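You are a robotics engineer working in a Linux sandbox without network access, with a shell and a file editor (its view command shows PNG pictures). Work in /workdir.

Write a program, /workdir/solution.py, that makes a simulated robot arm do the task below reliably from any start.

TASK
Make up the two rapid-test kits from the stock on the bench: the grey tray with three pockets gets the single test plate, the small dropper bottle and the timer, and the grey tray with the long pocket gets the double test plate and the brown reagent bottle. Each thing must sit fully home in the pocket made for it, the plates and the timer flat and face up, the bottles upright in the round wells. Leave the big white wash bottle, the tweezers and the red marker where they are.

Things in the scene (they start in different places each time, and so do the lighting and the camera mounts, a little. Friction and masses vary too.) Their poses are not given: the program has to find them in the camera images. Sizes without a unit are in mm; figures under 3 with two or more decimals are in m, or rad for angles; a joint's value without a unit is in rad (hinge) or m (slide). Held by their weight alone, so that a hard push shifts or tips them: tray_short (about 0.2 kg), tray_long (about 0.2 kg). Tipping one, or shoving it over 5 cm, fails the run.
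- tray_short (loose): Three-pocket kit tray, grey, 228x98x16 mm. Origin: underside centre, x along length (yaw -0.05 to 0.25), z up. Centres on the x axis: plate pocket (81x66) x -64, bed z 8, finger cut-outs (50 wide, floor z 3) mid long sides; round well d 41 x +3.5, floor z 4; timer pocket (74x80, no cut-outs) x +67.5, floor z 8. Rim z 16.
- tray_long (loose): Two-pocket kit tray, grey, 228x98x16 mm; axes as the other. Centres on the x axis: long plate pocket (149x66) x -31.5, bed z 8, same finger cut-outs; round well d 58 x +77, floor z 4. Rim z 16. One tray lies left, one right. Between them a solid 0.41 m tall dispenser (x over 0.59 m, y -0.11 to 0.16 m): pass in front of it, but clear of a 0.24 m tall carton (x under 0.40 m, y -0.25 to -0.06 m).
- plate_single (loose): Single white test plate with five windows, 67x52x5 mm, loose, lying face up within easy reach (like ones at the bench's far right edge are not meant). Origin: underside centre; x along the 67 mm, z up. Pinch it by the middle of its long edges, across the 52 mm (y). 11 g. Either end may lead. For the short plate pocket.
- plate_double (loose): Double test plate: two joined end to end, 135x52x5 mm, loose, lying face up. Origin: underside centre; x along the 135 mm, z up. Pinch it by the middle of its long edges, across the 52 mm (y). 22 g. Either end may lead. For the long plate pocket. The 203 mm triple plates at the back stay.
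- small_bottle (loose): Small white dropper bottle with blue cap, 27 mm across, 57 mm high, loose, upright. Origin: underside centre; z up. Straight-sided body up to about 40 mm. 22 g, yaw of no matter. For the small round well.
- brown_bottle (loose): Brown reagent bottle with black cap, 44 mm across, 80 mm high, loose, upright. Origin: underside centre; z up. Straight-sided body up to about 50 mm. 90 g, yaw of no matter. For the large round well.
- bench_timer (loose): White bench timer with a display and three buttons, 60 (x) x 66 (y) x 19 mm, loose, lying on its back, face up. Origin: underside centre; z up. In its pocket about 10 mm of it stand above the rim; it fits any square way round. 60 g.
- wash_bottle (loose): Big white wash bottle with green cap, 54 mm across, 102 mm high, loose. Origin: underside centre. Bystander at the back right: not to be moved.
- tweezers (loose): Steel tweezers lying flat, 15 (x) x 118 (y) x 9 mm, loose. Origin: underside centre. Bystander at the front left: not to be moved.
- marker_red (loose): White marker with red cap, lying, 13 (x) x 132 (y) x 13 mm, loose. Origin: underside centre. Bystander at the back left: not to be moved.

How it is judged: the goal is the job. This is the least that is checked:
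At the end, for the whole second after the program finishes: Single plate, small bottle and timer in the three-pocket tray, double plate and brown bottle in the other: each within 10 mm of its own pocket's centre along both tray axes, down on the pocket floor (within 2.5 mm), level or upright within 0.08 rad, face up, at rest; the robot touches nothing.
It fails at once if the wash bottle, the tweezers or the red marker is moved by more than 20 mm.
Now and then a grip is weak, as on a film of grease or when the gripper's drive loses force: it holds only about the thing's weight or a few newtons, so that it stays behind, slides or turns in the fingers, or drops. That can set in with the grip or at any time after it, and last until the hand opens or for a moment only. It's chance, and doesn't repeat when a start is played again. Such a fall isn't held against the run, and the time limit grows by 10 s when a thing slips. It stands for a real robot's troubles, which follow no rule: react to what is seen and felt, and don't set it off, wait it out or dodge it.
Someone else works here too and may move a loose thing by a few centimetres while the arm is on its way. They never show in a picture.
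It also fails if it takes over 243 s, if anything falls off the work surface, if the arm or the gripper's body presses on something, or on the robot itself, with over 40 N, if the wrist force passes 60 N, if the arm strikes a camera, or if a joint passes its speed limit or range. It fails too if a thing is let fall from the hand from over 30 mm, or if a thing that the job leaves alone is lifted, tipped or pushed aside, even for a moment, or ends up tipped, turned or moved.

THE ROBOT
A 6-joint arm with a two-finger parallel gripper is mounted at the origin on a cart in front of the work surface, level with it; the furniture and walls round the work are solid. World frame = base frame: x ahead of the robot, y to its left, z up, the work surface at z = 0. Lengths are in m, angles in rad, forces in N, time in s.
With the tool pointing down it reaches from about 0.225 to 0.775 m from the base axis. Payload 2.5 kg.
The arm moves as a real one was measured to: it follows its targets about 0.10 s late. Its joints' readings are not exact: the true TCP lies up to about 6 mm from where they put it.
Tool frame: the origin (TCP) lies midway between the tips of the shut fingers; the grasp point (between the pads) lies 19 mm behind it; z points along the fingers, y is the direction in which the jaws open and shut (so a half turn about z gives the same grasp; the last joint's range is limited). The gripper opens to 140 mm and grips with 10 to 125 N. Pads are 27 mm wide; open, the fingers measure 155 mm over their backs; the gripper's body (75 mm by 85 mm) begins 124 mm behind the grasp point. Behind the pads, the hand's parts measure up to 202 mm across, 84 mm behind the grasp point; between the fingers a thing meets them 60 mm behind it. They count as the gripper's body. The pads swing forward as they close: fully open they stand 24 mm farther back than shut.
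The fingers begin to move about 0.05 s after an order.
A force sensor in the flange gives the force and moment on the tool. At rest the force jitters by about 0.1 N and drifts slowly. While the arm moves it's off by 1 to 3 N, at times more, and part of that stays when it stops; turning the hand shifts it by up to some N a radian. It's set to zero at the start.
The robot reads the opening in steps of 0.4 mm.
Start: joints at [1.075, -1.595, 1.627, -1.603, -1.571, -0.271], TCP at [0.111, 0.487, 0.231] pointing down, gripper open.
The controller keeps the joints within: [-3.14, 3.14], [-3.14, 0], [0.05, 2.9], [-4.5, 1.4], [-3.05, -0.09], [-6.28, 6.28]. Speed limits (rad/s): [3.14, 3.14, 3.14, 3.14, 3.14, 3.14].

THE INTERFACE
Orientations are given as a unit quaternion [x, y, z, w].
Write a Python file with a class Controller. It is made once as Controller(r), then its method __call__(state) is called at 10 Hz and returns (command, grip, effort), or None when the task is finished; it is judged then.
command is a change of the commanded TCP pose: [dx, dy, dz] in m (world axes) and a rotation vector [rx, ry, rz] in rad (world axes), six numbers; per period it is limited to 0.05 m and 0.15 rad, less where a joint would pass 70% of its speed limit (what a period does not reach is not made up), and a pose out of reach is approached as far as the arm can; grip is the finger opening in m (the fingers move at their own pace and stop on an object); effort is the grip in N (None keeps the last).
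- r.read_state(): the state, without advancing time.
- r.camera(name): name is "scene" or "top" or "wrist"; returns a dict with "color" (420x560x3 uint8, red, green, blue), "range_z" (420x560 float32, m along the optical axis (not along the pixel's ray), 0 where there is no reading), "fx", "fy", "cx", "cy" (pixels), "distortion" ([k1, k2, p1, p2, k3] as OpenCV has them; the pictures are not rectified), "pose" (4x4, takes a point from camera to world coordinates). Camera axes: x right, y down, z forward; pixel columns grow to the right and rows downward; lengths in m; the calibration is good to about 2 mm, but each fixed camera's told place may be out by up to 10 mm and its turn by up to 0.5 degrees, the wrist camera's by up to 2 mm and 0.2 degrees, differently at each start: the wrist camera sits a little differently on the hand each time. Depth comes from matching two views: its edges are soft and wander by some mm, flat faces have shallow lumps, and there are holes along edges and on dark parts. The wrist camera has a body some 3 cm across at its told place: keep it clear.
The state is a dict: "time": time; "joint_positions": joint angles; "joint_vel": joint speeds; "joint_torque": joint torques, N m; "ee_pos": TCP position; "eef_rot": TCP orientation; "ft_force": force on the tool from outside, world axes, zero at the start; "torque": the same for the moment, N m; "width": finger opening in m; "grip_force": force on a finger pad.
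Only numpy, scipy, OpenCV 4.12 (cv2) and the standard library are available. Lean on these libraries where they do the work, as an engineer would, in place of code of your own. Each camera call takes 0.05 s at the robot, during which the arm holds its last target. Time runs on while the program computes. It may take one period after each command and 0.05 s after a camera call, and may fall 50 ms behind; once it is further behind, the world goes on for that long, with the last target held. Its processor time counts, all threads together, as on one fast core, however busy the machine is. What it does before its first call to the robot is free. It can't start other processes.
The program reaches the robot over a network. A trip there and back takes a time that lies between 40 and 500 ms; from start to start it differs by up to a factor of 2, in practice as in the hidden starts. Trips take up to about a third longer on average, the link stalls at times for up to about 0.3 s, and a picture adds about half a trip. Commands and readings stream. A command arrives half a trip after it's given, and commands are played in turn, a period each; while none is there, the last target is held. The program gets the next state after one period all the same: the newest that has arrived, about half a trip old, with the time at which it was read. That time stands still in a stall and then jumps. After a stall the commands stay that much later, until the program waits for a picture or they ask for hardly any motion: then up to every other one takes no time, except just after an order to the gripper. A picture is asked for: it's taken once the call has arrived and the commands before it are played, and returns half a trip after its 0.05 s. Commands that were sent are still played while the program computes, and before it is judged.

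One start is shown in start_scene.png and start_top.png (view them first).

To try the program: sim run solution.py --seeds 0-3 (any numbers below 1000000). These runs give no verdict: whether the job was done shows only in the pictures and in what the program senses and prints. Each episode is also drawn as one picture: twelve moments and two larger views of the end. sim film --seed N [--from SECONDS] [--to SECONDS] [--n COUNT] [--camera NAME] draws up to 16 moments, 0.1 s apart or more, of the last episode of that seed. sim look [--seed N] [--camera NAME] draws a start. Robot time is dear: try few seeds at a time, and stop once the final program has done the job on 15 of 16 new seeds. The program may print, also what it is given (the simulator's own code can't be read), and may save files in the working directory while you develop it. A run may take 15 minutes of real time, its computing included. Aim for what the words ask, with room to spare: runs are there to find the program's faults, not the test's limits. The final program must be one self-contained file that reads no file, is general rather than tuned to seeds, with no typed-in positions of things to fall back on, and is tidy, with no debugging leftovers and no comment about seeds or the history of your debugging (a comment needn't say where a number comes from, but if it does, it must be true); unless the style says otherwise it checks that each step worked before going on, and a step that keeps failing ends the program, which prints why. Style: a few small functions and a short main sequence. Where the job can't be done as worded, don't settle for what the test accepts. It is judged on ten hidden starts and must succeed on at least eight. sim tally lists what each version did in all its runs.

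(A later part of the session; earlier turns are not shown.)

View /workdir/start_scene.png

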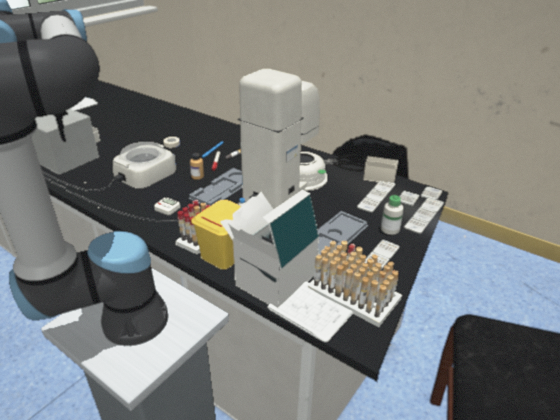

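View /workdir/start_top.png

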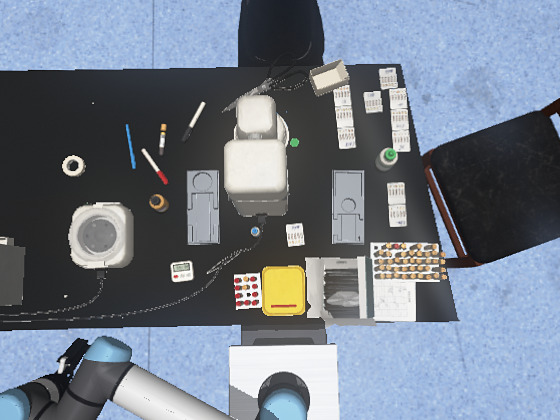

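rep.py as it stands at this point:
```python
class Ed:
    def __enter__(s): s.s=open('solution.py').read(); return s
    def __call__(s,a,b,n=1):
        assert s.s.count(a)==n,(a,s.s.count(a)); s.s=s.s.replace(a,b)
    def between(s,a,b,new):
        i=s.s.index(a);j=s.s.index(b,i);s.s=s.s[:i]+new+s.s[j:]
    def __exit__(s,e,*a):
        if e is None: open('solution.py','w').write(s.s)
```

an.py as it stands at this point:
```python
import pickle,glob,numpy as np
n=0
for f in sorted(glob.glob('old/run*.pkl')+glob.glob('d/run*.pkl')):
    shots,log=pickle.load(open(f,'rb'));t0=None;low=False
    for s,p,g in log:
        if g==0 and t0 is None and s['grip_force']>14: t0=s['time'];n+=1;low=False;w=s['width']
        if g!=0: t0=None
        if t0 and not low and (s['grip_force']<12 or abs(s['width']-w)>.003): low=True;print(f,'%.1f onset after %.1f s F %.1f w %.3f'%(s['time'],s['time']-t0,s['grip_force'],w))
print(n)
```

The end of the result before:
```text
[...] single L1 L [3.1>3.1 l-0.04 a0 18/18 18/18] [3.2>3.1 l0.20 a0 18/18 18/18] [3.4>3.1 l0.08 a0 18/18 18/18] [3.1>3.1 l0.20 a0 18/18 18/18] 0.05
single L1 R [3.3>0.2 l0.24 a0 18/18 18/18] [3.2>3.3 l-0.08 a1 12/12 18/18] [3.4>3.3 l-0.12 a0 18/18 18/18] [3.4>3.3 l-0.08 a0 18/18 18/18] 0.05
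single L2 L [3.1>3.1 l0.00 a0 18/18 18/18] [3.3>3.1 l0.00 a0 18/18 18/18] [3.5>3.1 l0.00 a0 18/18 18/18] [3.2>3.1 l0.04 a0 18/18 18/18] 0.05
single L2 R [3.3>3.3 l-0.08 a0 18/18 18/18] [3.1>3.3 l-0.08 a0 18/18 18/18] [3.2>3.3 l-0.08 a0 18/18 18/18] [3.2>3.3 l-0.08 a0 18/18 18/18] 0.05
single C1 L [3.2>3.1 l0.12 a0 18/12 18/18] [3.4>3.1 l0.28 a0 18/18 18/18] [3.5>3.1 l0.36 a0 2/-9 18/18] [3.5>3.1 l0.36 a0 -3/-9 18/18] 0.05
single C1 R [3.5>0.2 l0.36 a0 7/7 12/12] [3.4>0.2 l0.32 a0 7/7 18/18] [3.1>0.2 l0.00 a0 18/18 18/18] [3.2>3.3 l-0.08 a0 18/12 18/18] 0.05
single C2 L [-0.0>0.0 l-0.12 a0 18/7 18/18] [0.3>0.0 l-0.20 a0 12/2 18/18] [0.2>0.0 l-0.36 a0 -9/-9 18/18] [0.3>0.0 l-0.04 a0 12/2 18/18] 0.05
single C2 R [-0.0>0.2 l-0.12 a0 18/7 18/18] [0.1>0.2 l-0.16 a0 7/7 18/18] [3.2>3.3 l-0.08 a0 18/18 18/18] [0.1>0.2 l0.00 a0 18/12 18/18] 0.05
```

```bash
cd /workdir; python3 - <<'E'
from rep import Ed
with Ed() as r:
    r("""    only_seen = (ground > DISPENSER[4] - .001) & (CENTRES[..., 0] < DISPENSER[0])
    return np.where((ground > .075) & ~only_seen, ground, 0)""","""    dispenser = ndimage.maximum_filter(ground > DISPENSER[4] - .001, 15)
    return np.where((ground < .08) | (dispenser & (CENTRES[..., 0] < DISPENSER[0])), 0, ground)""")
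    r("arm.width + .014 if","arm.width + .011 if")
E
python3 off2.py | grep -E " C[12] "
```

```text
brown  C1 L [3.1>2.9 l0.36 a0 18/12 18/18] [2.5>2.9 l0.36 a1 18/7 18/18] [3.1>2.9 l0.36 a0 18/-9 18/18] [3.2>2.9 l0.36 a0 18/18 18/18] 0.06
brown  C1 R [3.1>3.9 l0.12 a0 18/12 18/18] [3.0>3.9 l0.12 a0 18/12 18/18] [3.2>4.1 l0.08 a0 18/18 18/18] [3.2>3.6 l0.32 a0 18/-9 18/18] 0.06
brown  C2 L [1.7>-0.3 l-0.36 a0 18/18 18/18] [1.9>-0.3 l-0.36 a0 18/18 18/18] [0.8>-0.3 l-0.36 a0 12/12 18/18] [4.1>2.9 l0.36 a0 18/18 18/18] 0.06
brown  C2 R [4.3>4.4 l0.08 a0 18/18 18/18] [4.1>4.1 l0.08 a0 18/18 18/18] [4.1>4.1 l0.16 a0 18/18 18/18] [3.2>4.1 l0.08 a0 18/18 18/18] 0.07
small  C1 L [2.8>2.9 l0.32 a0 18/7 18/18] [2.6>2.6 l0.28 a0 18/7 18/18] [3.1>3.1 l0.28 a0 18/-9 18/18] [3.2>3.1 l0.32 a0 18/-9 18/18] 0.06
small  C1 R [3.1>3.6 l0.36 a0 18/7 18/18] [3.1>3.6 l0.36 a0 18/7 18/18] [3.2>3.6 l0.32 a0 18/-9 18/18] [2.4>2.3 l0.00 a0 18/18 18/18] 0.06
small  C2 L [2.8>3.1 l0.08 a0 18/18 18/18] [2.8>3.1 l0.08 a0 18/18 18/18] [4.1>3.4 l0.20 a0 18/18 18/18] [3.0>3.1 l0.08 a0 18/18 18/18] 0.06
small  C2 R [3.9>3.9 l0.04 a0 18/18 18/18] [2.9>2.8 l0.04 a0 18/18 18/18] [3.0>3.1 l-0.04 a0 18/18 18/18] [3.0>3.1 l0.04 a0 18/18 18/18] 0.07
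timer C1 L [3.5>3.1 l0.32 a0 18/7 2/2] [3.1>3.1 l0.32 a0 18/18 2/2] [3.5>3.1 l0.28 a0 18/18 2/2] [3.4>3.1 l0.32 a0 18/7 2/2] 0.06
timer C1 R [3.2>-1.4 l0.16 a0 18/7 18/2] [3.1>-1.4 l0.20 a0 18/7 18/2] [3.5>-1.4 l0.16 a-0 18/2 18/2] [3.2>-1.4 l0.32 a1 18/-9 18/2] 0.06
timer C2 L [1.8>0.0 l-0.32 a0 12/12 2/2] [1.9>0.0 l-0.32 a0 12/12 2/2] [3.3>3.1 l0.24 a6 7/7 2/2] [0.2>0.0 l-0.24 a2 18/-9 2/2] 0.06
timer C2 R [1.9>1.8 l-0.36 a2 12/12 18/2] [1.6>1.8 l-0.24 a1 12/12 18/2] [3.3>1.8 l-0.20 a3 18/7 12/2] [0.2>-1.4 l0.04 a12 18/2 12/-3] 0.06
single C1 L [3.2>3.1 l0.12 a0 18/12 18/18] [3.4>3.1 l0.28 a0 18/18 18/18] [3.5>3.1 l0.36 a0 18/-9 18/18] [3.5>3.1 l0.36 a0 18/-9 18/18] 0.06
single C1 R [3.5>0.2 l0.36 a0 18/7 12/12] [3.4>0.2 l0.32 a0 18/7 18/18] [3.1>0.2 l0.00 a0 18/18 18/18] [3.2>3.3 l-0.08 a0 18/12 18/18] 0.06
single C2 L [-0.0>0.0 l-0.12 a0 18/7 18/18] [0.3>0.0 l-0.20 a0 12/2 18/18] [0.2>0.0 l-0.36 a0 2/-9 18/18] [0.3>0.0 l-0.04 a0 12/2 18/18] 0.06
single C2 R [-0.0>0.2 l-0.12 a0 18/7 18/18] [0.1>0.2 l-0.16 a0 7/7 18/18] [3.2>3.3 l-0.08 a0 18/18 18/18] [0.1>0.2 l0.00 a0 18/12 18/18] 0.06
```

```bash
cd /workdir; cat > an.py <<'E'
import pickle,glob,numpy as np
for f in sorted(glob.glob('old/run*.pkl')):
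    shots,log=pickle.load(open(f,'rb'));F=np.array([s['ft_force'] for s,p,g in log]);z=np.array([s['ee_pos'][2] for s,p,g in log])
    d=np.linalg.norm(F[2:]-F[:-2],axis=1)*(np.minimum(z[2:],z[:-2])>.04);i=d.argmax();print('%.1f@%.2f'%(d[i],z[i]),end=' ')
E
python3 an.py; echo; awk 'length>110' solution.py; wc -l solution.py; cat solution.py | head -420
```

```bash
cd /workdir; tail -n +421 solution.py
```

```text
4.6@0.25 5.0@0.24 3.9@0.27 5.5@0.11 3.4@0.27 4.3@0.11 4.8@0.08 4.5@0.11 6.3@0.07 4.9@0.13 3.7@0.06 4.9@0.29 5.9@0.23 5.1@0.26 4.7@0.29 4.5@0.24 4.4@0.22 4.7@0.29 4.7@0.29 5.6@0.11 
    return Fit(pose + [0, 0, plane[2], 0], np.hypot(*plane[:2]), np.nan_to_num(off, nan=template.unseen).mean())
916 solution.py
"""Make up the two rapid-test kits.

Each wrist picture becomes a height map over the bench. Trays and things are found by
fitting height templates to it; the same maps say where the hand and the arm may go.

A hand pose is [x, y, z, heading, lean]: the heading points from the tool axis to the wrist
camera, and the hand leans that way about its jaw axis. The pose of a thing is
[x, y, z, yaw], with z the height of its underside over the bench. Units: m, rad, N.
"""
import itertools
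from collections import namedtuple

import cv2
import numpy as np
from scipy import ndimage, sparse
from scipy.sparse.csgraph import dijkstra
from scipy.spatial.transform import Rotation

# pocket, floor: its place in the tray; tip: how far up the thing the fingertips end;
# turns: the ways round it can be gripped and fits; top: (radii, heights) of its upper face
# as the camera sees it.
Thing = namedtuple("Thing", "name size tray pocket floor tip turns top")
ROUND = 24
THINGS = (
    Thing("brown bottle", (.044, .044), "long", .077, .004, .034, ROUND,
          ((0, .0135, .014, .022), (.090, .086, .069, .064))),
    Thing("small bottle", (.027, .027), "short", .0035, .004, .025, ROUND,
          ((0, .0085, .009, .0135), (.066, .061, .050, .046))),
    Thing("double plate", (.135, .052), "long", -.0315, .008, .0006, 2, ((0,), (.005,))),
    Thing("timer", (.060, .066), "short", .0675, .008, .010, 4, ((0,), (.0172,))),
    Thing("single plate", (.067, .052), "short", -.064, .008, .0006, 2, ((0,), (.005,))),
)
TRAYS = ("short", "long")
TRAY_SIZE, RIM = (.228, .098), .016
DISPENSER = (.59, .90, -.11, .16, .41)       # x0, x1, y0, y1, height, from the task
CARTON = (.10, .40, -.25, -.06, .24)
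SURVEY = ((.46, .30, .28, np.pi, .05), (.42, .04, .29, np.pi, 0), (.48, -.27, .28, np.pi, .1))
STOCK_AREA = ((.49, .02), (.21, .46))        # centre and half size of what is in easy reach

CELL, ORIGIN, GRID = .002, np.array([.10, -.66]), (400, 680)
TALL = .10                                   # nothing of the job stands higher
EFFORT = 20
CRUISE = .115                                # the empty hand travels over the bottles
LEANS = np.linspace(-.36, .36, 19)
NUDGES = .0035 * np.array([[0, 0], [1, 0], [-1, 0], [0, 1], [0, -1]])
MAX_TRIES = 4


class Failure(Exception):
    """The job cannot go on."""


class Retry(Exception):
    """This attempt at a thing has failed."""


class Slip(Retry):
    """The opening has changed while the hand held something."""


# ---------------------------------------------------------------- geometry

def wrap(angle):
    return (angle + np.pi) % (2 * np.pi) - np.pi


def turned(xy, angle):
    c, s = np.cos(angle), np.sin(angle)
    return np.asarray(xy) @ np.array([[c, s], [-s, c]])


def orientation(pose):
    return Rotation.from_euler("xyz", [np.pi, pose[4], pose[3]])


def swing(width):
    """How far the fingertips stand behind the TCP: they ride on 100 mm links."""
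    return .0999 - np.sqrt(.01 - (width / 2 - .0049) ** 2)


def lookup(grid, x, y):
    """Values of a map, of whatever resolution, at world coordinates."""
    rows, cols = grid.shape
    scale = rows / (GRID[0] * CELL)
    i = np.clip(((x - ORIGIN[0]) * scale).astype(np.int32), 0, rows - 1)
    j = np.clip(((y - ORIGIN[1]) * scale).astype(np.int32), 0, cols - 1)
    return grid.take(i * cols + j)


CENTRES = (np.moveaxis(np.indices(GRID), 0, -1) + .5) * CELL + ORIGIN


def footprint(pose, size, grow):
    """Mask of the map cells under a rectangle."""
    corners = (np.array(size) / 2 + grow) * [[1, 1], [1, -1], [-1, -1], [-1, 1]]
    cells = (turned(corners, pose[3]) + pose[:2] - ORIGIN) / CELL
    return cv2.fillConvexPoly(np.zeros(GRID, np.uint8), cells[:, ::-1].astype(np.int32), 1) > 0


# ---------------------------------------------------------------- seeing

# inside: the points that are to lie at their heights, within tolerance; the others are to lie
# lower by drop. unseen: the cost of a hidden point; least_seen: the share that must agree.
Template = namedtuple("Template", "points heights inside tolerance drop unseen least_seen")
Fit = namedtuple("Fit", "pose slope misfit")


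def tray_heights(tray, points):
    """Height of an empty tray at points of its own frame."""
    u, v = points[..., 0], points[..., 1]
    heights = np.full(u.shape, RIM)
    for thing in (t for t in THINGS if t.tray == tray):
        along, across = abs(u - thing.pocket), abs(v)
        length, width = np.add(thing.size, .014) / 2
        if thing.turns == ROUND:
            heights[np.hypot(along, across) < length] = thing.floor
            continue
        pocket = (along < length) & (across < width)
        heights[pocket] = thing.floor
        if thing.turns == 2:
            heights[(pocket | (along < .025)) & (across > .021)] = .003
    return np.where((abs(points) < np.divide(TRAY_SIZE, 2)).all(-1), heights, 0)


def scatter(size):
    return np.random.default_rng(0).uniform(-1, 1, (3000, 2)) * (np.divide(size, 2) + .007)


def tray_template(tray):
    points = scatter(TRAY_SIZE)
    return Template(points, tray_heights(tray, points), np.ones(len(points), bool), .005, 1, .45, .12)


def thing_template(thing):
    """The upper face, and round it a band that must lie well below its edge."""
    points = scatter(thing.size)
    radius = np.hypot(*points.T)
    half = np.divide(thing.size, 2) - (.002 if thing.turns == 4 else 0)   # the timer is rounded
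    inside = radius < half[0] if thing.turns == ROUND else (abs(points) < half).all(1)
    tolerance, drop = (.007, .03) if thing.turns == ROUND else (.004, .004)
    return Template(points, np.interp(radius, *thing.top), inside, tolerance, drop, .7, .2)


TEMPLATES = {**{t: tray_template(t) for t in TRAYS}, **{t: thing_template(t) for t in THINGS}}


def tool_points(shot, hand):
    """Smoothed depth of a wrist picture, and its points in the tool frame."""
    depth = cv2.medianBlur(shot["range_z"], 5)
    camera = np.array([[shot["fx"], 0, shot["cx"]], [0, shot["fy"], shot["cy"]], [0, 0, 1]])
    rays, _ = cv2.initInverseRectificationMap(camera, shot["distortion"], None, np.eye(3),
                                              depth.shape[::-1], cv2.CV_32FC2)
    points = cv2.transform(np.dstack([rays * depth[..., None], depth]), shot["pose"][:3])
    return depth, (points - hand[:3]) @ orientation(hand).as_matrix()


def camera_offset(shot, hand, width):
    """The wrist camera's error along the jaws, from where it sees the two open pads."""
    x, y, z = tool_points(shot, hand)[1].reshape(-1, 3).T
    faces = y[(abs(x) < .009) & (abs(z + swing(width) + .03) < .02) & (abs(abs(y) - width / 2) < .006)]
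    if min((faces > 0).sum(), (faces < 0).sum()) < 50:
        raise Failure("the wrist camera does not see the fingers")
    return (np.median(faces[faces > 0]) + np.median(faces[faces < 0])) / 2


def world_points(shot, hand, width, offset):
    """Points of a wrist picture and their brightness, less the hand and the depth edges."""
    depth, points = tool_points(shot, hand)
    points[..., 1] -= offset
    x, y, z = np.moveaxis(points, -1, 0)
    pads = (abs(x) < .019) & (abs(y) > width / 2 - .004) & (z < .006 - swing(width))
    links = (abs(x) < .04) & (z < -.072)
    own = (pads | links) & (abs(y) < .11) & (depth > 0)
    step = cv2.morphologyEx(depth, cv2.MORPH_GRADIENT, np.ones((3, 3), np.uint8))
    keep = (depth > 0) & (step < .04 * depth) & ~ndimage.maximum_filter(own, 7)
    keep = cv2.morphologyEx(keep.astype(np.uint8), cv2.MORPH_OPEN, np.ones((3, 3), np.uint8)) > 0
    return orientation(hand).apply(points[keep]) + hand[:3], shot["color"].max(2)[keep]


def bench_plane(points, brightness):
    """Coefficients of z = a x + b y + c for the dark bench top."""
    points = points[(abs(points[:, 2]) < .015) & (brightness < 100)][::20]
    if len(points) < 200:
        raise Failure("the wrist camera does not see the bench")
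    basis = np.c_[points[:, :2], np.ones(len(points))]
    plane = np.array([0, 0, np.median(points[:, 2])])
    for band in (.004, .002, .0015, .001):
        near = abs(points[:, 2] - basis @ plane) < band
        plane = np.linalg.lstsq(basis[near], points[near, 2], rcond=None)[0]
    return plane


def height_map(points):
    """The greatest height seen in each cell; NaN where nothing is seen."""
    cells = np.floor((points[:, :2] - ORIGIN) / CELL).astype(int)
    on_map = ((cells >= 0) & (cells < GRID)).all(1)
    grid = np.full(GRID[0] * GRID[1], -np.inf, np.float32)
    np.maximum.at(grid, cells[on_map] @ (GRID[1], 1), points[on_map, 2])
    return np.where(np.isinf(grid), np.nan, grid).reshape(GRID)


def bench_maps(shot, hand, width, offset):
    """Heights of obstacles, heights without the dark hanging cables, and the bench's z."""
    points, brightness = world_points(shot, hand, width, offset)
    plane = bench_plane(points, brightness)
    points[:, 2] -= points[:, :2] @ plane[:2] + plane[2]
    dark = brightness < 1.8 * np.median(brightness[abs(points[:, 2]) < .001])
    cable = dark & (points[:, 2] > RIM + .005) & (points[:, 2] < .08)
    things = height_map(points[~cable])
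    thin = ~dark & (points[:, 2] > .0012)                # the tweezers hardly show in depth
    points[thin, 2] = np.maximum(points[thin, 2], .009)
    return height_map(points), things, plane @ np.r_[hand[:2], 1]


def residuals(grid, template, places, yaw, which):
    """Seen less expected heights of some template points, a row for each place."""
    u, v = turned(template.points[which], yaw).T
    return lookup(grid, places[:, :1] + u, places[:, 1:2] + v) - template.heights[which]


def misfits(template, errors, count):
    """0 for a point that agrees with the template, 1 for one that doesn't, NaN if unseen."""
    off = np.minimum(abs(errors) / template.tolerance, 1)
    off[errors > .014] = np.nan                          # something else is in the way
    high = np.fmax(np.minimum(1 + errors / template.drop, 1), 0)
    return np.where(template.inside[:count], off, high)


def underside_heights(grid, template, places, levels):
    """Those places where the middle of the template may lie between levels, and its z there."""
    if levels[0] == levels[1]:
        return places, np.full(len(places), levels[0])
    radius = np.hypot(*template.points.T)
    middle = np.flatnonzero(radius < .6 * radius[~template.inside].min())[:15]
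    samples = np.sort(residuals(grid, template, places, 0, middle))
    seen = np.isfinite(samples).sum(1)
    z = samples[np.arange(len(seen)), seen // 2]
    possible = (seen >= 4) & (z > levels[0] - .003) & (z < levels[1] + .003)
    return places[possible], z[possible]


def match(grid, template, guess, reach, turn, levels):
    """Best fit within reach and turn of a guess, coarse to fine; None if nothing fits."""
    pose, reach = np.array(guess, float), np.broadcast_to(reach, 2)
    radius = template.points[:, 0].max()
    for step, count in ((max(.004, radius / 20), 200), (.002, 1000), (.0007, 3000)):
        axes = [np.arange(-(n := np.ceil(r / step)), n + 1) * step for r in reach]
        places = pose[:2] + np.stack(np.meshgrid(*axes), -1).reshape(-1, 2)
        places, z = underside_heights(grid, template, places, levels)
        if not len(places):
            return None
        yaws = pose[3] + np.linspace(-turn, turn, 2 * int(np.ceil(turn * radius / step)) + 1)
        costs = [np.nan_to_num(misfits(template, residuals(grid, template, places, yaw, slice(count))
                                       - z[:, None], count), nan=template.unseen).mean(1) for yaw in yaws]
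        i, j = np.unravel_index(np.argmin(costs), np.shape(costs))
        pose = np.r_[places[j], z[j], yaws[i]]
        reach, turn = (step, step), min(turn, step / radius)
    fit = judge(grid, template, pose)
    return fit if fit and levels[0] - .003 < fit.pose[2] < levels[1] + .003 else None


def judge(grid, template, pose):
    """Refine height and slope at a pose; None unless enough is seen and most of it agrees."""
    errors = residuals(grid, template, pose[None, :2], pose[3], slice(None))[0] - pose[2]
    basis = np.c_[template.points, np.ones(len(errors))]
    plane = np.zeros(3)
    for band in (2, 1, .5):
        near = template.inside & (abs(errors - basis @ plane) < band * template.tolerance)
        if near.sum() < template.least_seen * template.inside.sum():
            return None
        plane = np.linalg.lstsq(basis[near], errors[near], rcond=None)[0]
    off = misfits(template, errors - basis @ plane, len(errors))
    if np.nanmean(off) > .4 or np.nanmean(off[template.inside]) > .55:
        return None
    return Fit(pose + [0, 0, plane[2], 0], np.hypot(*plane[:2]), np.nan_to_num(off, nan=template.unseen).mean())


def without_trays(grid, trays):
    """The map with the trays' own surfaces flattened, so that only their contents show."""
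    grid = grid.copy()
    for tray, pose in trays.items():
        under = footprint(pose, TRAY_SIZE, 0)
        expected = tray_heights(tray, turned(CENTRES[under] - pose[:2], -pose[3]))
        grid[under] = np.where(abs(grid[under] - expected) < .002, 0, grid[under])
    return grid


def find_tray(grid, tray, guess, reach, turn):
    """Fit a tray, leaving out what stands above its rim or lies at the height of a plate in it."""
    low = np.where((grid > RIM + .004) | (abs(grid - .013) < .0015), np.nan, grid)
    return match(low, TEMPLATES[tray], np.r_[guess[:2], 0, guess[3]], reach, turn, (0, 0))


def find_thing(grid, thing, guess, reach, levels):
    turn = 0 if thing.turns == ROUND else np.pi / 2
    fit = match(grid, TEMPLATES[thing], guess, reach, turn, levels)
    return fit if fit and fit.misfit < .32 else None


def find_all(grid):
    """Fits of both trays and all five things in a map of the whole bench."""
    centre, reach = STOCK_AREA
    anywhere, fits = np.r_[centre, 0, .1], {}
    for tray in TRAYS:
        fits[tray] = find_tray(grid, tray, anywhere + [.06, 0, 0, 0], (.10, .36), .25)
        if not fits[tray]:
            raise Failure(f"the {tray} tray is not to be seen")
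    grid = without_trays(grid, {tray: fits[tray].pose for tray in TRAYS})
    grid[(CENTRES < (CARTON[1], CARTON[3])).all(-1)] = 0     # paperwork beside the carton
    areas = [(anywhere, reach, (0, .001))]
    areas += [(fits[tray].pose, (.13, .08), (0, RIM)) for tray in TRAYS]
    for thing in THINGS:
        found = [fit for area in areas if (fit := find_thing(grid, thing, *area))]
        if not found:
            raise Failure(f"the {thing.name} is not to be seen the right way up")
        fits[thing] = min(found, key=lambda fit: fit.misfit)
        grid[footprint(fits[thing].pose, thing.size, .002)] = np.nan
    return fits


def pocket_pose(thing, tray):
    return np.r_[tray[:2] + turned([thing.pocket, 0], tray[3]), thing.floor, tray[3]]


def is_home(thing, fit, tray):
    offset = fit.pose - pocket_pose(thing, tray)
    level = thing.turns == ROUND or fit.slope < .04
    return level and abs(turned(offset[:2], -tray[3])).max() < .012 and abs(offset[2]) < .003


# ---------------------------------------------------------------- keeping clear

def obstacle_map(grid):
    """The seen heights, with the dispenser and the carton made whole."""
    ground = np.maximum(np.nan_to_num(grid), 0)
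    x, y = np.moveaxis(CENTRES, -1, 0)
    front = (ground > .14) & (x > .48) & (y > DISPENSER[2]) & (y < DISPENSER[3])
    ground[np.maximum.accumulate(front, 0)] = DISPENSER[4]
    for x0, x1, y0, y1, top in (DISPENSER, CARTON):
        box = (x > x0) & (x < x1) & (y > y0) & (y < y1)
        ground[box] = np.maximum(ground[box], top)
    return ground


def surely_solid(ground):
    """The tall obstacles, less the part of the dispenser that is seen ahead of its stated place."""
    dispenser = ndimage.maximum_filter(ground > DISPENSER[4] - .001, 15)
    return np.where((ground < .08) | (dispenser & (CENTRES[..., 0] < DISPENSER[0])), 0, ground)


def hand_discs(width):
    """The hand as discs: tool x, tool y, distance behind the TCP, radius, half thickness."""
    pad, tip = width / 2 + .004, swing(width)
    discs = [(0, 0, back, .04, .02) for back in np.arange(.163, .35, .03)]
    discs += [(.079, -.007, .225, .016, .016), (.055, 0, .235, .016, .016)]
    for side in (1, -1):
        discs += [(0, side * pad, tip, .004, 0), (0, side * (pad + .012), tip + .08, .016, .015),
                  (0, side * (pad / 2 + .033), .125, .016, .02), (0, side * .052, .165, .016, .02)]
        for edge in (1, -1):
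            discs += [(edge * .0135, side * pad, tip, .004, 0),
                      (edge * .0135, side * (pad + .004), tip + .045, .004, .02),
                      (edge * .022, side * .027, .16, .016, .02)]
    return discs


def robot_discs(poses, width, load):
    """Discs of hand, wrist, forearm and load: x, y, underside relative to the TCP, radius."""
    x, y, _, heading, lean = poses.T
    ahead = np.array([np.cos(heading), np.sin(heading), 0 * x])
    across = np.array([ahead[1], -ahead[0], 0 * x])
    up = np.array([[0], [0], [1]])
    tcp = np.array([x, y, 0 * x])
    axis, forward = np.sin(lean) * ahead + np.cos(lean) * up, np.cos(lean) * ahead - np.sin(lean) * up
    for u, v, back, radius, half in hand_discs(width):
        p = tcp + u * forward + v * across + back * axis
        yield p[0], p[1], p[2] - half, radius
    for u, v, z in load:
        p = tcp + u * ahead + v * across
        yield p[0], p[1], z, .004
    wrist = tcp + .344 * axis                            # link lengths of a UR5e
    pan = np.arctan2(wrist[1], wrist[0]) - np.arcsin(.133 / np.hypot(*wrist[:2]))
    outward, left = (np.array([np.cos(a), np.sin(a), 0 * a]) for a in (pan, pan + np.pi / 2))
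    link = np.cross(left, axis, axis=0)
    knuckle = wrist - .1 * link / np.linalg.norm(link, axis=0)
    for inward, right in ((-.05, 0), (0, 0), (0, .05), (0, .1), (0, .145), (.05, .126), (.1, .126)):
        p = knuckle - inward * outward - right * left
        yield p[0], p[1], p[2] - .055, .04


def obstacles_met(ground, poses, width, margin, load=()):
    """For each disc: the height of what lies under it, and its own underside over the TCP."""
    coarse, grown = cv2.dilate(ground, np.ones((2, 2), np.uint8))[1::2, 1::2], {}
    for x, y, underside, radius in robot_discs(poses, width, load):
        if radius not in grown:
            size = 2 * round((radius + margin) / (2 * CELL) - .5) + 1
            grown[radius] = cv2.dilate(coarse, cv2.getStructuringElement(cv2.MORPH_ELLIPSE, (size, size)))
        yield lookup(grown[radius], x, y), underside


def lowest_z(ground, poses, width, margin, load=()):
    """The least TCP height over the bench at which nothing is touched."""
    return np.max([top - underside for top, underside
                   in obstacles_met(ground, poses, width, margin, load)], 0)


def crowding(ground, poses, width):
    """Cost of standing at poses: grows as things come near, tall and solid ones above all."""
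    cost = 0
    for grid, (margin, weight) in itertools.product(
            (ground, surely_solid(ground)), ((.002, 3), (.007, 1), (.012, .3), (.018, .05))):
        for top, underside in obstacles_met(grid, poses, width, margin):
            intrusion = np.clip((top - underside - poses[:, 2] - .003) / .004, 0, 1)
            cost = cost + weight * intrusion * np.where(top > TALL, 5, 1.5)
    return cost


def hand_poses(thing, pose):
    """Hand poses that hold the thing at a pose, by heading and by lean."""
    heading, lean = np.meshgrid(pose[3] + np.arange(thing.turns) * 2 * np.pi / thing.turns,
                                LEANS, indexing="ij")
```

```text
    back = .015 * np.tan(lean)                           # keeps the pads' contact central
    z = pose[2] + thing.tip + .0135 * abs(np.sin(lean)) - swing(min(thing.size)) * np.cos(lean)
    return np.stack([pose[0] - back * np.cos(heading), pose[1] - back * np.sin(heading),
                     z, heading, lean], -1)


def opening(thing):
    return min(thing.size) + .02


def height(thing):
    return thing.top[1][0]


def carry_height(thing):
    """Low, so that a drop does little harm; bottles get room to slide a little."""
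    return .04 if thing.turns == ROUND else .03


def load_points(thing, pose, hand, hang):
    """Points over the underside of a held thing: ahead of, across from and over the TCP."""
    u, v = (np.linspace(-side / 2, side / 2, 3 + int(side / .06) * 2) for side in thing.size)
    points = turned(np.stack(np.meshgrid(u, v), -1).reshape(-1, 2), pose[3]) + pose[:2]
    return np.c_[turned(points - hand[:2], -hand[3]) * [1, -1], np.full(len(points), -hang)]


def near_heading(heading, current):
    """The same heading, as near the current one as the last joint allows."""
    heading = current + wrap(heading - current)
    return heading - 2 * np.pi * ((heading > 4.9) * 1 - (heading < -4.4))


def choose_grasp(ground, thing, source, target, hand, reluctance):
    """Hand poses for picking and for placing with one lean, and the cost of sharing that lean.

    Reluctance is the extra cost of leaving the heading and lean that the hand now has.
    """
    picks, places = hand_poses(thing, source), hand_poses(thing, target)
    shape = picks.shape[:2]
    picks[..., 3] = near_heading(picks[..., 3], hand[3])
    at_pick = crowding(ground, feeling_poses(thing, picks).reshape(-1, 5), opening(thing)).reshape(shape)
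    above_tray = np.where(ground > RIM + .005, ground, 0)
    at_place = crowding(above_tray, places.reshape(-1, 5), opening(thing) - .008).reshape(shape)
    turn, tilt = abs(picks[..., 3] - hand[3]), abs(LEANS - hand[4])
    effort = 3 * abs(LEANS) + .3 * turn + .5 * tilt + reluctance * ((turn > .2) | (tilt > .05))
    headings = near_heading(places[None, ..., 3], picks[:, None, :, 3])
    cost = (at_pick + effort)[:, None] + at_place + .3 * abs(headings - picks[:, None, :, 3])
    i, j, k = np.unravel_index(np.argmin(cost), cost.shape)
    places[j, k, 3] = headings[i, j, k]
    return picks[i, k], places[j, k], at_pick[i, k] + at_place[j, k] - at_pick.min() - at_place.min()


def feeling_poses(thing, picks):
    """How deep the open hand goes for a pick: beside flat things, down to their underside."""
    return picks - [0, 0, 0 if thing.turns == ROUND else thing.tip, 0, 0]


def sidestep(ground, thing, pick):
    """The pick pose, shifted along the jaws if that takes a finger off something."""
    shifts = np.array([0, .005, -.005])
    picks = pick + np.outer(shifts, np.r_[turned([0, 1], pick[3]), 0, 0, 0])
    return picks[np.argmin(crowding(ground, feeling_poses(thing, picks), opening(thing)) + 600 * abs(shifts))]


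def cheapest_route(places, costs, heights, first, last):
    """Flat indices of the cheapest way through a three-dimensional lattice."""
    index = np.arange(len(places)).reshape(costs.shape)
    pairs = []
    for move in itertools.product((-1, 0, 1), repeat=3):
        if move > (0, 0, 0):
            ends = [tuple(slice(max(0, s * m), n + min(0, s * m)) for m, n in zip(move, index.shape))
                    for s in (1, -1)]
            pairs.append([index[end].ravel() for end in ends])
    a, b = np.hstack(pairs)
    weights = np.linalg.norm(places[a] - places[b], axis=1) * (costs.take(a) + costs.take(b)) / 2
    graph = sparse.csr_matrix((weights + abs(heights[a] - heights[b]), (a, b)), (len(places),) * 2)
    _, previous = dijkstra(graph, False, last, return_predecessors=True)
    route = [first]
    while route[-1] != last:
        route.append(previous[route[-1]])
    return route


def plan_path(ground, start, goal, width, load):
    """Poses from above start to above goal, heights over the bench; low if there is a load."""
    scale = np.array([1, 1, .06])
    ends = np.array([start, goal])[:, [0, 1, 3]] * scale

    def poses_at(places):
        gone, left = (np.linalg.norm(places - end, axis=1) for end in ends)
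        poses = start + (gone / (gone + left + 1e-9))[:, None] * (goal - start)
        poses[:, [0, 1, 3]] = places / scale
        return poses, np.minimum(gone, left)

    step = .012 if len(load) else .02
    low, high = ends.min(0) - .06, ends.max(0) + .06
    low[0] = max(.28, min(low[0], .38))
    axes = [np.arange(a, b, step) for a, b in zip(low, high)]
    lattice = np.stack(np.meshgrid(*axes, indexing="ij"), -1)
    places = lattice.reshape(-1, 3)
    poses, _ = poses_at(places)
    least = goal[2] if len(load) else CRUISE
    needed = np.mean([np.maximum(lowest_z(ground, poses, width, margin, load), least)
                      for margin in (.007, .016)], 0)
    costs = 1 + (60 if len(load) else 4) * needed + 100 * (needed > .33)
    costs += 100 * (np.hypot(*places[:, :2].T) > .73)
    first, last = (np.argmin(np.linalg.norm(places - end, axis=1)) for end in ends)
    route = cheapest_route(places, costs.reshape(lattice.shape[:3]), needed, first, last)
    places = ndimage.zoom(np.vstack([ends[0], places[route[1:-1]], ends[1]]), (4, 1), order=1)
    places = np.vstack([ends[0], ndimage.gaussian_filter1d(places, 4, 0, mode="nearest"), ends[1]])

    poses, from_end = poses_at(places)
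    needed = lowest_z(ground, poses, width, .008, load) + .012
    for within, checked in ((.045, load), (.025, ())):   # the ends may be tight; the load fits there
        needed = np.where(from_end < within, lowest_z(ground, poses, width, .002, checked) + .005, needed)
    if not len(load):
        least = np.clip(CRUISE, poses[:, 2], poses[:, 2] + from_end)
    needed = np.maximum(needed, least)
    way = np.r_[0, np.cumsum(np.linalg.norm(np.diff(places, axis=0), axis=1))]
    poses[:, 2] = (needed - 1.5 * np.maximum(abs(way[:, None] - way) - .008, 0)).max(1)
    return poses


def free_spot(ground, pose):
    """A pose on the roomiest bare patch of bench near a pose."""
    room = ndimage.distance_transform_edt(ground < .005) * CELL
    headroom = ndimage.distance_transform_edt(ground < .13) * CELL
    score = np.minimum(room, .075) + .3 * np.minimum(headroom, .16)
    score -= .03 * np.linalg.norm(CENTRES - pose[:2], axis=-1)
    score[(abs(CENTRES - STOCK_AREA[0]) > np.subtract(STOCK_AREA[1], .05)).any(-1)] = -1
    return np.r_[CENTRES[np.unravel_index(np.argmax(score), GRID)], 0, 0]


# ---------------------------------------------------------------- moving

class Arm:
    """Motion steps. Each is a generator of the commands for successive periods."""

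    def __init__(self, state):
        self.state = state
        self.rotation = Rotation.from_quat(state["eef_rot"])
        x_axis = self.rotation.as_matrix()[:, 0]
        self.pose = np.r_[state["ee_pos"], np.arctan2(x_axis[1], x_axis[0]), 0]
        self.grip = self.width = state["width"]
        self.holding = False

    def step(self, pose):
        rotation = orientation(pose)
        command = np.r_[pose[:3] - self.pose[:3], (rotation * self.rotation.inv()).as_rotvec()]
        self.pose, self.rotation = np.array(pose), rotation
        yield command, self.grip, EFFORT
        if self.holding and abs(self.state["width"] - self.width) > .004:
            raise Slip("it slipped in the fingers")

    def wait(self, periods, until=lambda: False):
        for _ in range(periods):
            if until():
                return True
            yield from self.step(self.pose)
        return until()

    def follow(self, poses, speed):
        poses = np.vstack([self.pose, poses])
        moves = np.diff(poses, axis=0)
        seconds = np.maximum(np.linalg.norm(moves[:, :3], axis=1) / speed,
                             np.hypot(moves[:, 3] / 1.2, moves[:, 4] / .7))
        clock = np.r_[0, np.cumsum(seconds + 1e-9)]
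        periods, ramp = int(np.ceil(clock[-1] * 10)), 2 + round(speed * 8)
        for t in np.cumsum(np.convolve(np.ones(periods), np.ones(ramp))) * clock[-1] / (periods * ramp):
            yield from self.step(np.array([np.interp(t, clock, column) for column in poses.T]))

    def move_z(self, z, speed=.12):
        if abs(z - self.pose[2]) > 1e-4:
            yield from self.follow(np.r_[self.pose[:2], z, self.pose[3:]], speed)

    def settle(self, within=.0006):
        """Wait until the readings show the arm at its target."""
        def there():
            return np.linalg.norm(self.state["ee_pos"] - self.pose[:3]) < within
        if not (yield from self.wait(25, there)):
            raise Failure("the arm does not reach its target")

    def feel_down(self, lowest):
        """Creep down to a contact, never more than 1.3 mm ahead of the readings."""
        yield from self.settle()
        unloaded = self.state["ft_force"][2]
        for _ in range(400):
            z = self.state["ee_pos"][2]
            if self.state["ft_force"][2] - unloaded > 3:
                yield from self.move_z(z + .0002)
                return True
            if z < lowest:
                break
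            below = min(self.pose[2], max(self.pose[2] - .0005, z - .0013))
            yield from self.step(np.r_[self.pose[:2], below, self.pose[3:]])
        return False

    def open(self, width):
        self.holding = False
        self.grip = self.width = width
        if not (yield from self.wait(30, lambda: abs(self.state["width"] - width) < .002)):
            raise Failure("the fingers do not move")

    def close(self, least, most):
        """Close gently; True if the fingers hold something of the expected width firmly."""
        while self.grip > least - .01:
            self.grip -= .005
            yield from self.step(self.pose)
        self.grip = 0
        firm = yield from self.wait(16, lambda: self.state["grip_force"] > .7 * EFFORT)
        yield from self.wait(2)
        self.width = self.state["width"]
        self.holding = firm and least - .008 < self.width < most + .004
        return self.holding

    def still_holds(self):
        """Stop, and tell from the opening whether anything is left between the fingers."""
        self.holding = False
        yield from self.wait(3)
        yield from self.settle(.002)
        self.width = self.state["width"]
        self.holding = self.width > .005
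        return self.holding


# ---------------------------------------------------------------- the job

class Controller:
    def __init__(self, r):
        self.robot = r
        self.arm = Arm(r.read_state())
        self.fits = {}                                   # where trays and things were last seen
        self.ground = np.zeros(GRID, np.float32)         # heights of obstacles
        self.level = 0.                                  # z of the bench under the hand
        self.touch_offset = None                         # felt less seen height of the bench
        self.camera_offset = None
        self.hang = self.held_yaw = 0.                   # of the held thing, relative to the hand
        self.steps = self.main()

    def __call__(self, state):
        self.arm.state = state
        try:
            return next(self.steps, None)
        except Failure as reason:
            print(f"Stopped at {state['time']:.0f} s: {reason}.")
            return None

    def picture(self):
        """Height maps of what the wrist camera sees now: one for obstacles, one for things."""
        yield from self.arm.wait(3)
        view = self.robot.camera("wrist"), self.arm.pose, self.arm.width
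        if self.camera_offset is None:
            self.camera_offset = camera_offset(*view)
        *maps, self.level = bench_maps(*view, self.camera_offset)
        return maps

    def survey(self):
        """Map the bench from above and find everything on it."""
        arm, maps = self.arm, []
        views = np.array(SURVEY[::1 if arm.pose[1] > 0 else -1])
        if self.fits:
            yield from self.travel(views[0])
            yield from arm.open(.14)
        for view in views:
            yield from arm.follow(view, .3)
            maps.append((yield from self.picture()))
        everything, things = np.swapaxes(maps, 0, 1)
        self.ground = obstacle_map(np.fmax.reduce(everything))
        nearest = np.argmin(abs(CENTRES[..., 1] - views[:, 1, None, None]) + np.isnan(things), 0)
        self.fits = find_all(np.choose(nearest, things))

    def look(self):
        """Refresh the obstacles and the trays near the hand; return the map and the trays seen."""
        everything, grid = yield from self.picture()
        loose = np.isfinite(everything) & (self.ground < TALL)
        self.ground[loose] = np.maximum(everything[loose], 0)
        seen = []
        for tray in TRAYS:
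            pose = self.fits[tray].pose
            near = np.linalg.norm(pose[:2] - self.arm.pose[:2]) < .17
            if near and (fit := find_tray(grid, tray, pose, .055, .25)):
                self.fits[tray] = fit
                seen.append(tray)
        return without_trays(grid, {tray: self.fits[tray].pose for tray in TRAYS}), seen

    def forget(self, thing, pose):
        """Take the thing being handled out of the obstacles."""
        self.ground[footprint(pose, thing.size, .005) & (self.ground < TALL + pose[2])] = 0

    def travel(self, goal, load=()):
        """Go round and over the obstacles to a pose whose z counts from the bench."""
        arm, up = self.arm, np.array([0, 0, self.level, 0, 0])
        path = plan_path(self.ground, arm.pose - up, goal, arm.width, load) + up
        speed = .16 if len(load) else .3
        yield from arm.move_z(path[0, 2], speed)
        yield from arm.follow(path, speed)
        yield from arm.move_z(goal[2] + self.level, speed)

    def home(self, thing):
        return is_home(thing, self.fits[thing], self.fits[thing.tray].pose)

    def spot(self, thing, reach=.06):
        """Find a thing near where it was, if need be from higher up."""
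        for retry in (False, True):
            if retry:
                yield from self.arm.move_z(self.arm.pose[2] + .1, .2)
            grid, _ = yield from self.look()
            for other in set(THINGS) - {thing}:
                grid[footprint(self.fits[other].pose, other.size, -.003)] = np.nan
            if fit := find_thing(grid, thing, self.fits[thing].pose, reach * (1 + retry), (0, RIM)):
                self.fits[thing] = fit
                return
        raise Retry("it is not where it was")

    def plan_grasp(self, thing, reluctance=0):
        """Pick pose, place pose and target: the pocket, or a free spot if no grasp suits both."""
        source, now = self.fits[thing].pose, (self.arm.pose, reluctance)
        self.forget(thing, source)
        target = pocket_pose(thing, self.fits[thing.tray].pose)
        pick, place, awkward = choose_grasp(self.ground, thing, source, target, *now)
        if awkward > 8:
            spot = free_spot(self.ground, (source + target) / 2)
            by_spot = choose_grasp(self.ground, thing, source, spot, *now)
            if by_spot[2] < awkward - 4:
                pick, place, target = *by_spot[:2], spot
        if lowest_z(surely_solid(self.ground), pick[None], opening(thing), -.003)[0] > pick[2] + .005:
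            raise Failure(f"there is no room for the hand round the {thing.name}")
        return pick, place, target

    def approach(self, thing):
        """Hover over the thing until a picture from there confirms the grasp."""
        arm = self.arm
        pick, place, target = self.plan_grasp(thing)
        for reluctance in (2, 5, 10, 20):
            hover = self.fits[thing].pose[2] + max(height(thing) + .015, .04)
            arm.grip = arm.width = min(arm.width, opening(thing))
            yield from self.travel(np.r_[pick[:2], hover, pick[3:]])
            arm.grip = arm.width = opening(thing)
            yield from self.spot(thing)
            pick, place, target = self.plan_grasp(thing, reluctance)
            if (abs(pick - arm.pose) < [.012, .012, np.inf, .2, .05]).all() and arm.pose[2] < hover + .02:
                return sidestep(self.ground, thing, pick), place, target
        raise Retry("it does not stay put")

    def feel_grip_height(self, thing, pick):
        """Feel for the ground beside a flat thing; return the z at which to close."""
        arm, on_bench = self.arm, self.fits[thing].pose[2] < .002
        closing = (swing(arm.width) - swing(min(thing.size))) * np.cos(pick[4])
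        z = pick[2] + self.level + (self.touch_offset or 0)
        underside = z - closing - thing.tip
        clutter = lowest_z(self.ground, pick[None], arm.width, .002)[0] - (pick[2] - closing - thing.tip)
        doubt = .0035 if self.touch_offset is None else .0015
        yield from arm.move_z(underside + np.clip(clutter, 0, .02) + doubt, .08)
        if not (yield from arm.feel_down(underside - .005 * on_bench)):
            return z
        error = arm.pose[2] - underside
        if on_bench and error < .0035:
            self.touch_offset = (self.touch_offset or 0) + error
            return z + error
        if error > height(thing) - .002:
            raise Retry("the fingers landed on something")
        return max(z, arm.pose[2] + closing + .0005)

    def grasp(self, thing, pick):
        """Go down round the thing, close, lift it a little and check that the grip holds."""
        arm, source = self.arm, self.fits[thing].pose
        yield from arm.follow(np.r_[pick[:2], arm.pose[2], pick[3:]], .08)
        z = pick[2] + self.level if thing.turns == ROUND else (yield from self.feel_grip_height(thing, pick))
        yield from arm.move_z(z, .1)
        if not (yield from arm.close(min(thing.size), thing.size[1])):
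            raise Retry("the grip is not firm")
        self.hang, self.held_yaw = pick[2] - source[2], source[3] - pick[3]
        yield from arm.move_z(z + .012, .06)
        grid, _ = yield from self.look()
        held = self.in_hand(thing, grid)
        yield from arm.wait(1)
        if held[2] < source[2] + .008 or arm.state["grip_force"] < .5 * EFFORT:
            raise Retry("the grip is weak")
        return held

    def in_hand(self, thing, grid):
        """Pose of the held thing; notes how far it hangs below the TCP."""
        hand = self.arm.pose
        z = hand[2] - self.level - self.hang
        guess = np.r_[hand[:2], z, self.held_yaw + hand[3]]
        grid = np.where(grid < z - .005, np.nan, grid)
        fit = match(grid, TEMPLATES[thing], guess, .016, 0, (z - height(thing) + thing.tip, z + .003))
        self.forget(thing, guess)
        if not fit or (thing.turns != ROUND and fit.slope > .1):
            raise Retry("it is not square in the fingers")
        self.hang += z - fit.pose[2]
        along = turned(fit.pose[:2] - hand[:2], -hand[3])[0]      # sideways the jaws centre it
        return np.r_[hand[:2] + turned([along, 0], hand[3]), fit.pose[2:]]

    def carry(self, thing, held, place):
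        """Take the thing over to the place pose; after a slip, see how it now sits and go on."""
        arm = self.arm
        for _ in range(3):
            goal = np.r_[place[:2], carry_height(thing) + self.hang, place[3:]]
            try:
                return (yield from self.travel(goal, load_points(thing, held, arm.pose, self.hang)))
            except Slip:
                if not (yield from arm.still_holds()):
                    raise Retry("it dropped on the way") from None
            grid, _ = yield from self.look()
            held = self.in_hand(thing, grid)
        raise Retry("it keeps slipping")

    def line_up(self, thing, target):
        """Bring the held thing over its target, measuring both in the same picture."""
        arm = self.arm
        for _ in range(4):
            grid, seen = yield from self.look()
            held = self.in_hand(thing, grid)
            if target[2] == 0:                           # a spot on the bench needs no lining up
                return
            if thing.tray not in seen:
                yield from arm.move_z(arm.pose[2] + .04)
                continue
            error = pocket_pose(thing, self.fits[thing.tray].pose) - held
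            turn = 0 if thing.turns == ROUND else wrap(error[3] * thing.turns) / thing.turns
            yield from arm.follow(arm.pose + [error[0], error[1], 0, turn, 0], .08)
            if np.hypot(*error[:2]) < .008:
                return
        raise Retry("it cannot be lined up with its pocket")

    def put_down(self, thing, support):
        """Lower the thing until it is felt to stand; off a pocket's rim, try a little aside."""
        arm, centre = self.arm, self.arm.pose
        seated = self.level + support + self.hang
        above = self.level + (RIM if support else 0) + self.hang + .002
        for nudge in NUDGES:
            yield from arm.follow(np.r_[centre[:2] + turned(nudge, centre[3]), above, centre[3:]], .08)
            yield from arm.feel_down(seated - .003)
            if arm.pose[2] < seated + .004:
                return (yield from self.withdraw(thing))
            yield from arm.move_z(above)
        raise Retry("it does not go into its pocket")

    def withdraw(self, thing):
        """Let go and rise clear; the thing is next to be looked for under the hand."""
        arm = self.arm
        yield from arm.open(arm.width + .011 if arm.holding else opening(thing))
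        yield from arm.move_z(max(arm.pose[2], self.level + max(height(thing) + .025, .05)))
        self.fits[thing] = Fit(np.r_[arm.pose[:2], 0, arm.pose[3]], 0, 1)

    def recover(self, thing):
        """After a failed attempt: set down what is still in the hand, and find the thing again."""
        arm = self.arm
        if arm.holding and (yield from arm.still_holds()):
            arm.holding = False
            below = self.ground[footprint(arm.pose, np.full(2, max(thing.size)), .015)].max()
            by_the_cap = arm.width < min(thing.size) - .008
            slack = height(thing) - thing.tip if by_the_cap else .006
            yield from arm.move_z(min(arm.pose[2], self.level + below + self.hang + slack), .04)
            yield from arm.feel_down(self.level)
        yield from self.withdraw(thing)
        yield from self.spot(thing, .12)

    def deliver(self, thing):
        """One attempt at moving a thing, ending with a look at where it lies."""
        pick, place, target = yield from self.approach(thing)
        try:
            held = yield from self.grasp(thing, pick)
            yield from self.carry(thing, held, place)
            yield from self.line_up(thing, target)
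            yield from self.put_down(thing, target[2])
        except Retry as reason:
            print(f"{self.arm.state['time']:.0f} s: trouble with the {thing.name}: {reason}.")
            yield from self.recover(thing)
        else:
            yield from self.spot(thing, .03)

    def next_thing(self):
        """Bottles first, as they are in the way of a low carry; then whatever is nearest."""
        waiting = [thing for thing in THINGS if not self.home(thing)]
        bottles = [thing for thing in waiting if thing.turns == ROUND]
        y = 0 if bottles else self.arm.pose[1]
        return min(bottles or waiting, key=lambda t: abs(self.fits[t].pose[1] - y), default=None)

    def main(self):
        tries = dict.fromkeys(THINGS, 0)
        yield from self.survey()
        while thing := self.next_thing():
            tries[thing] += 1
            if tries[thing] > MAX_TRIES:
                raise Failure(f"the {thing.name} is not home after {MAX_TRIES} tries")
            try:
                yield from self.deliver(thing)
            except Retry as reason:
                print(f"{self.arm.state['time']:.0f} s: lost the {thing.name}: {reason}.")
                yield from self.survey()
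            else:
                if not self.next_thing():
                    yield from self.survey()
        print(f"Both kits are complete after {self.arm.state['time']:.0f} s.")
```

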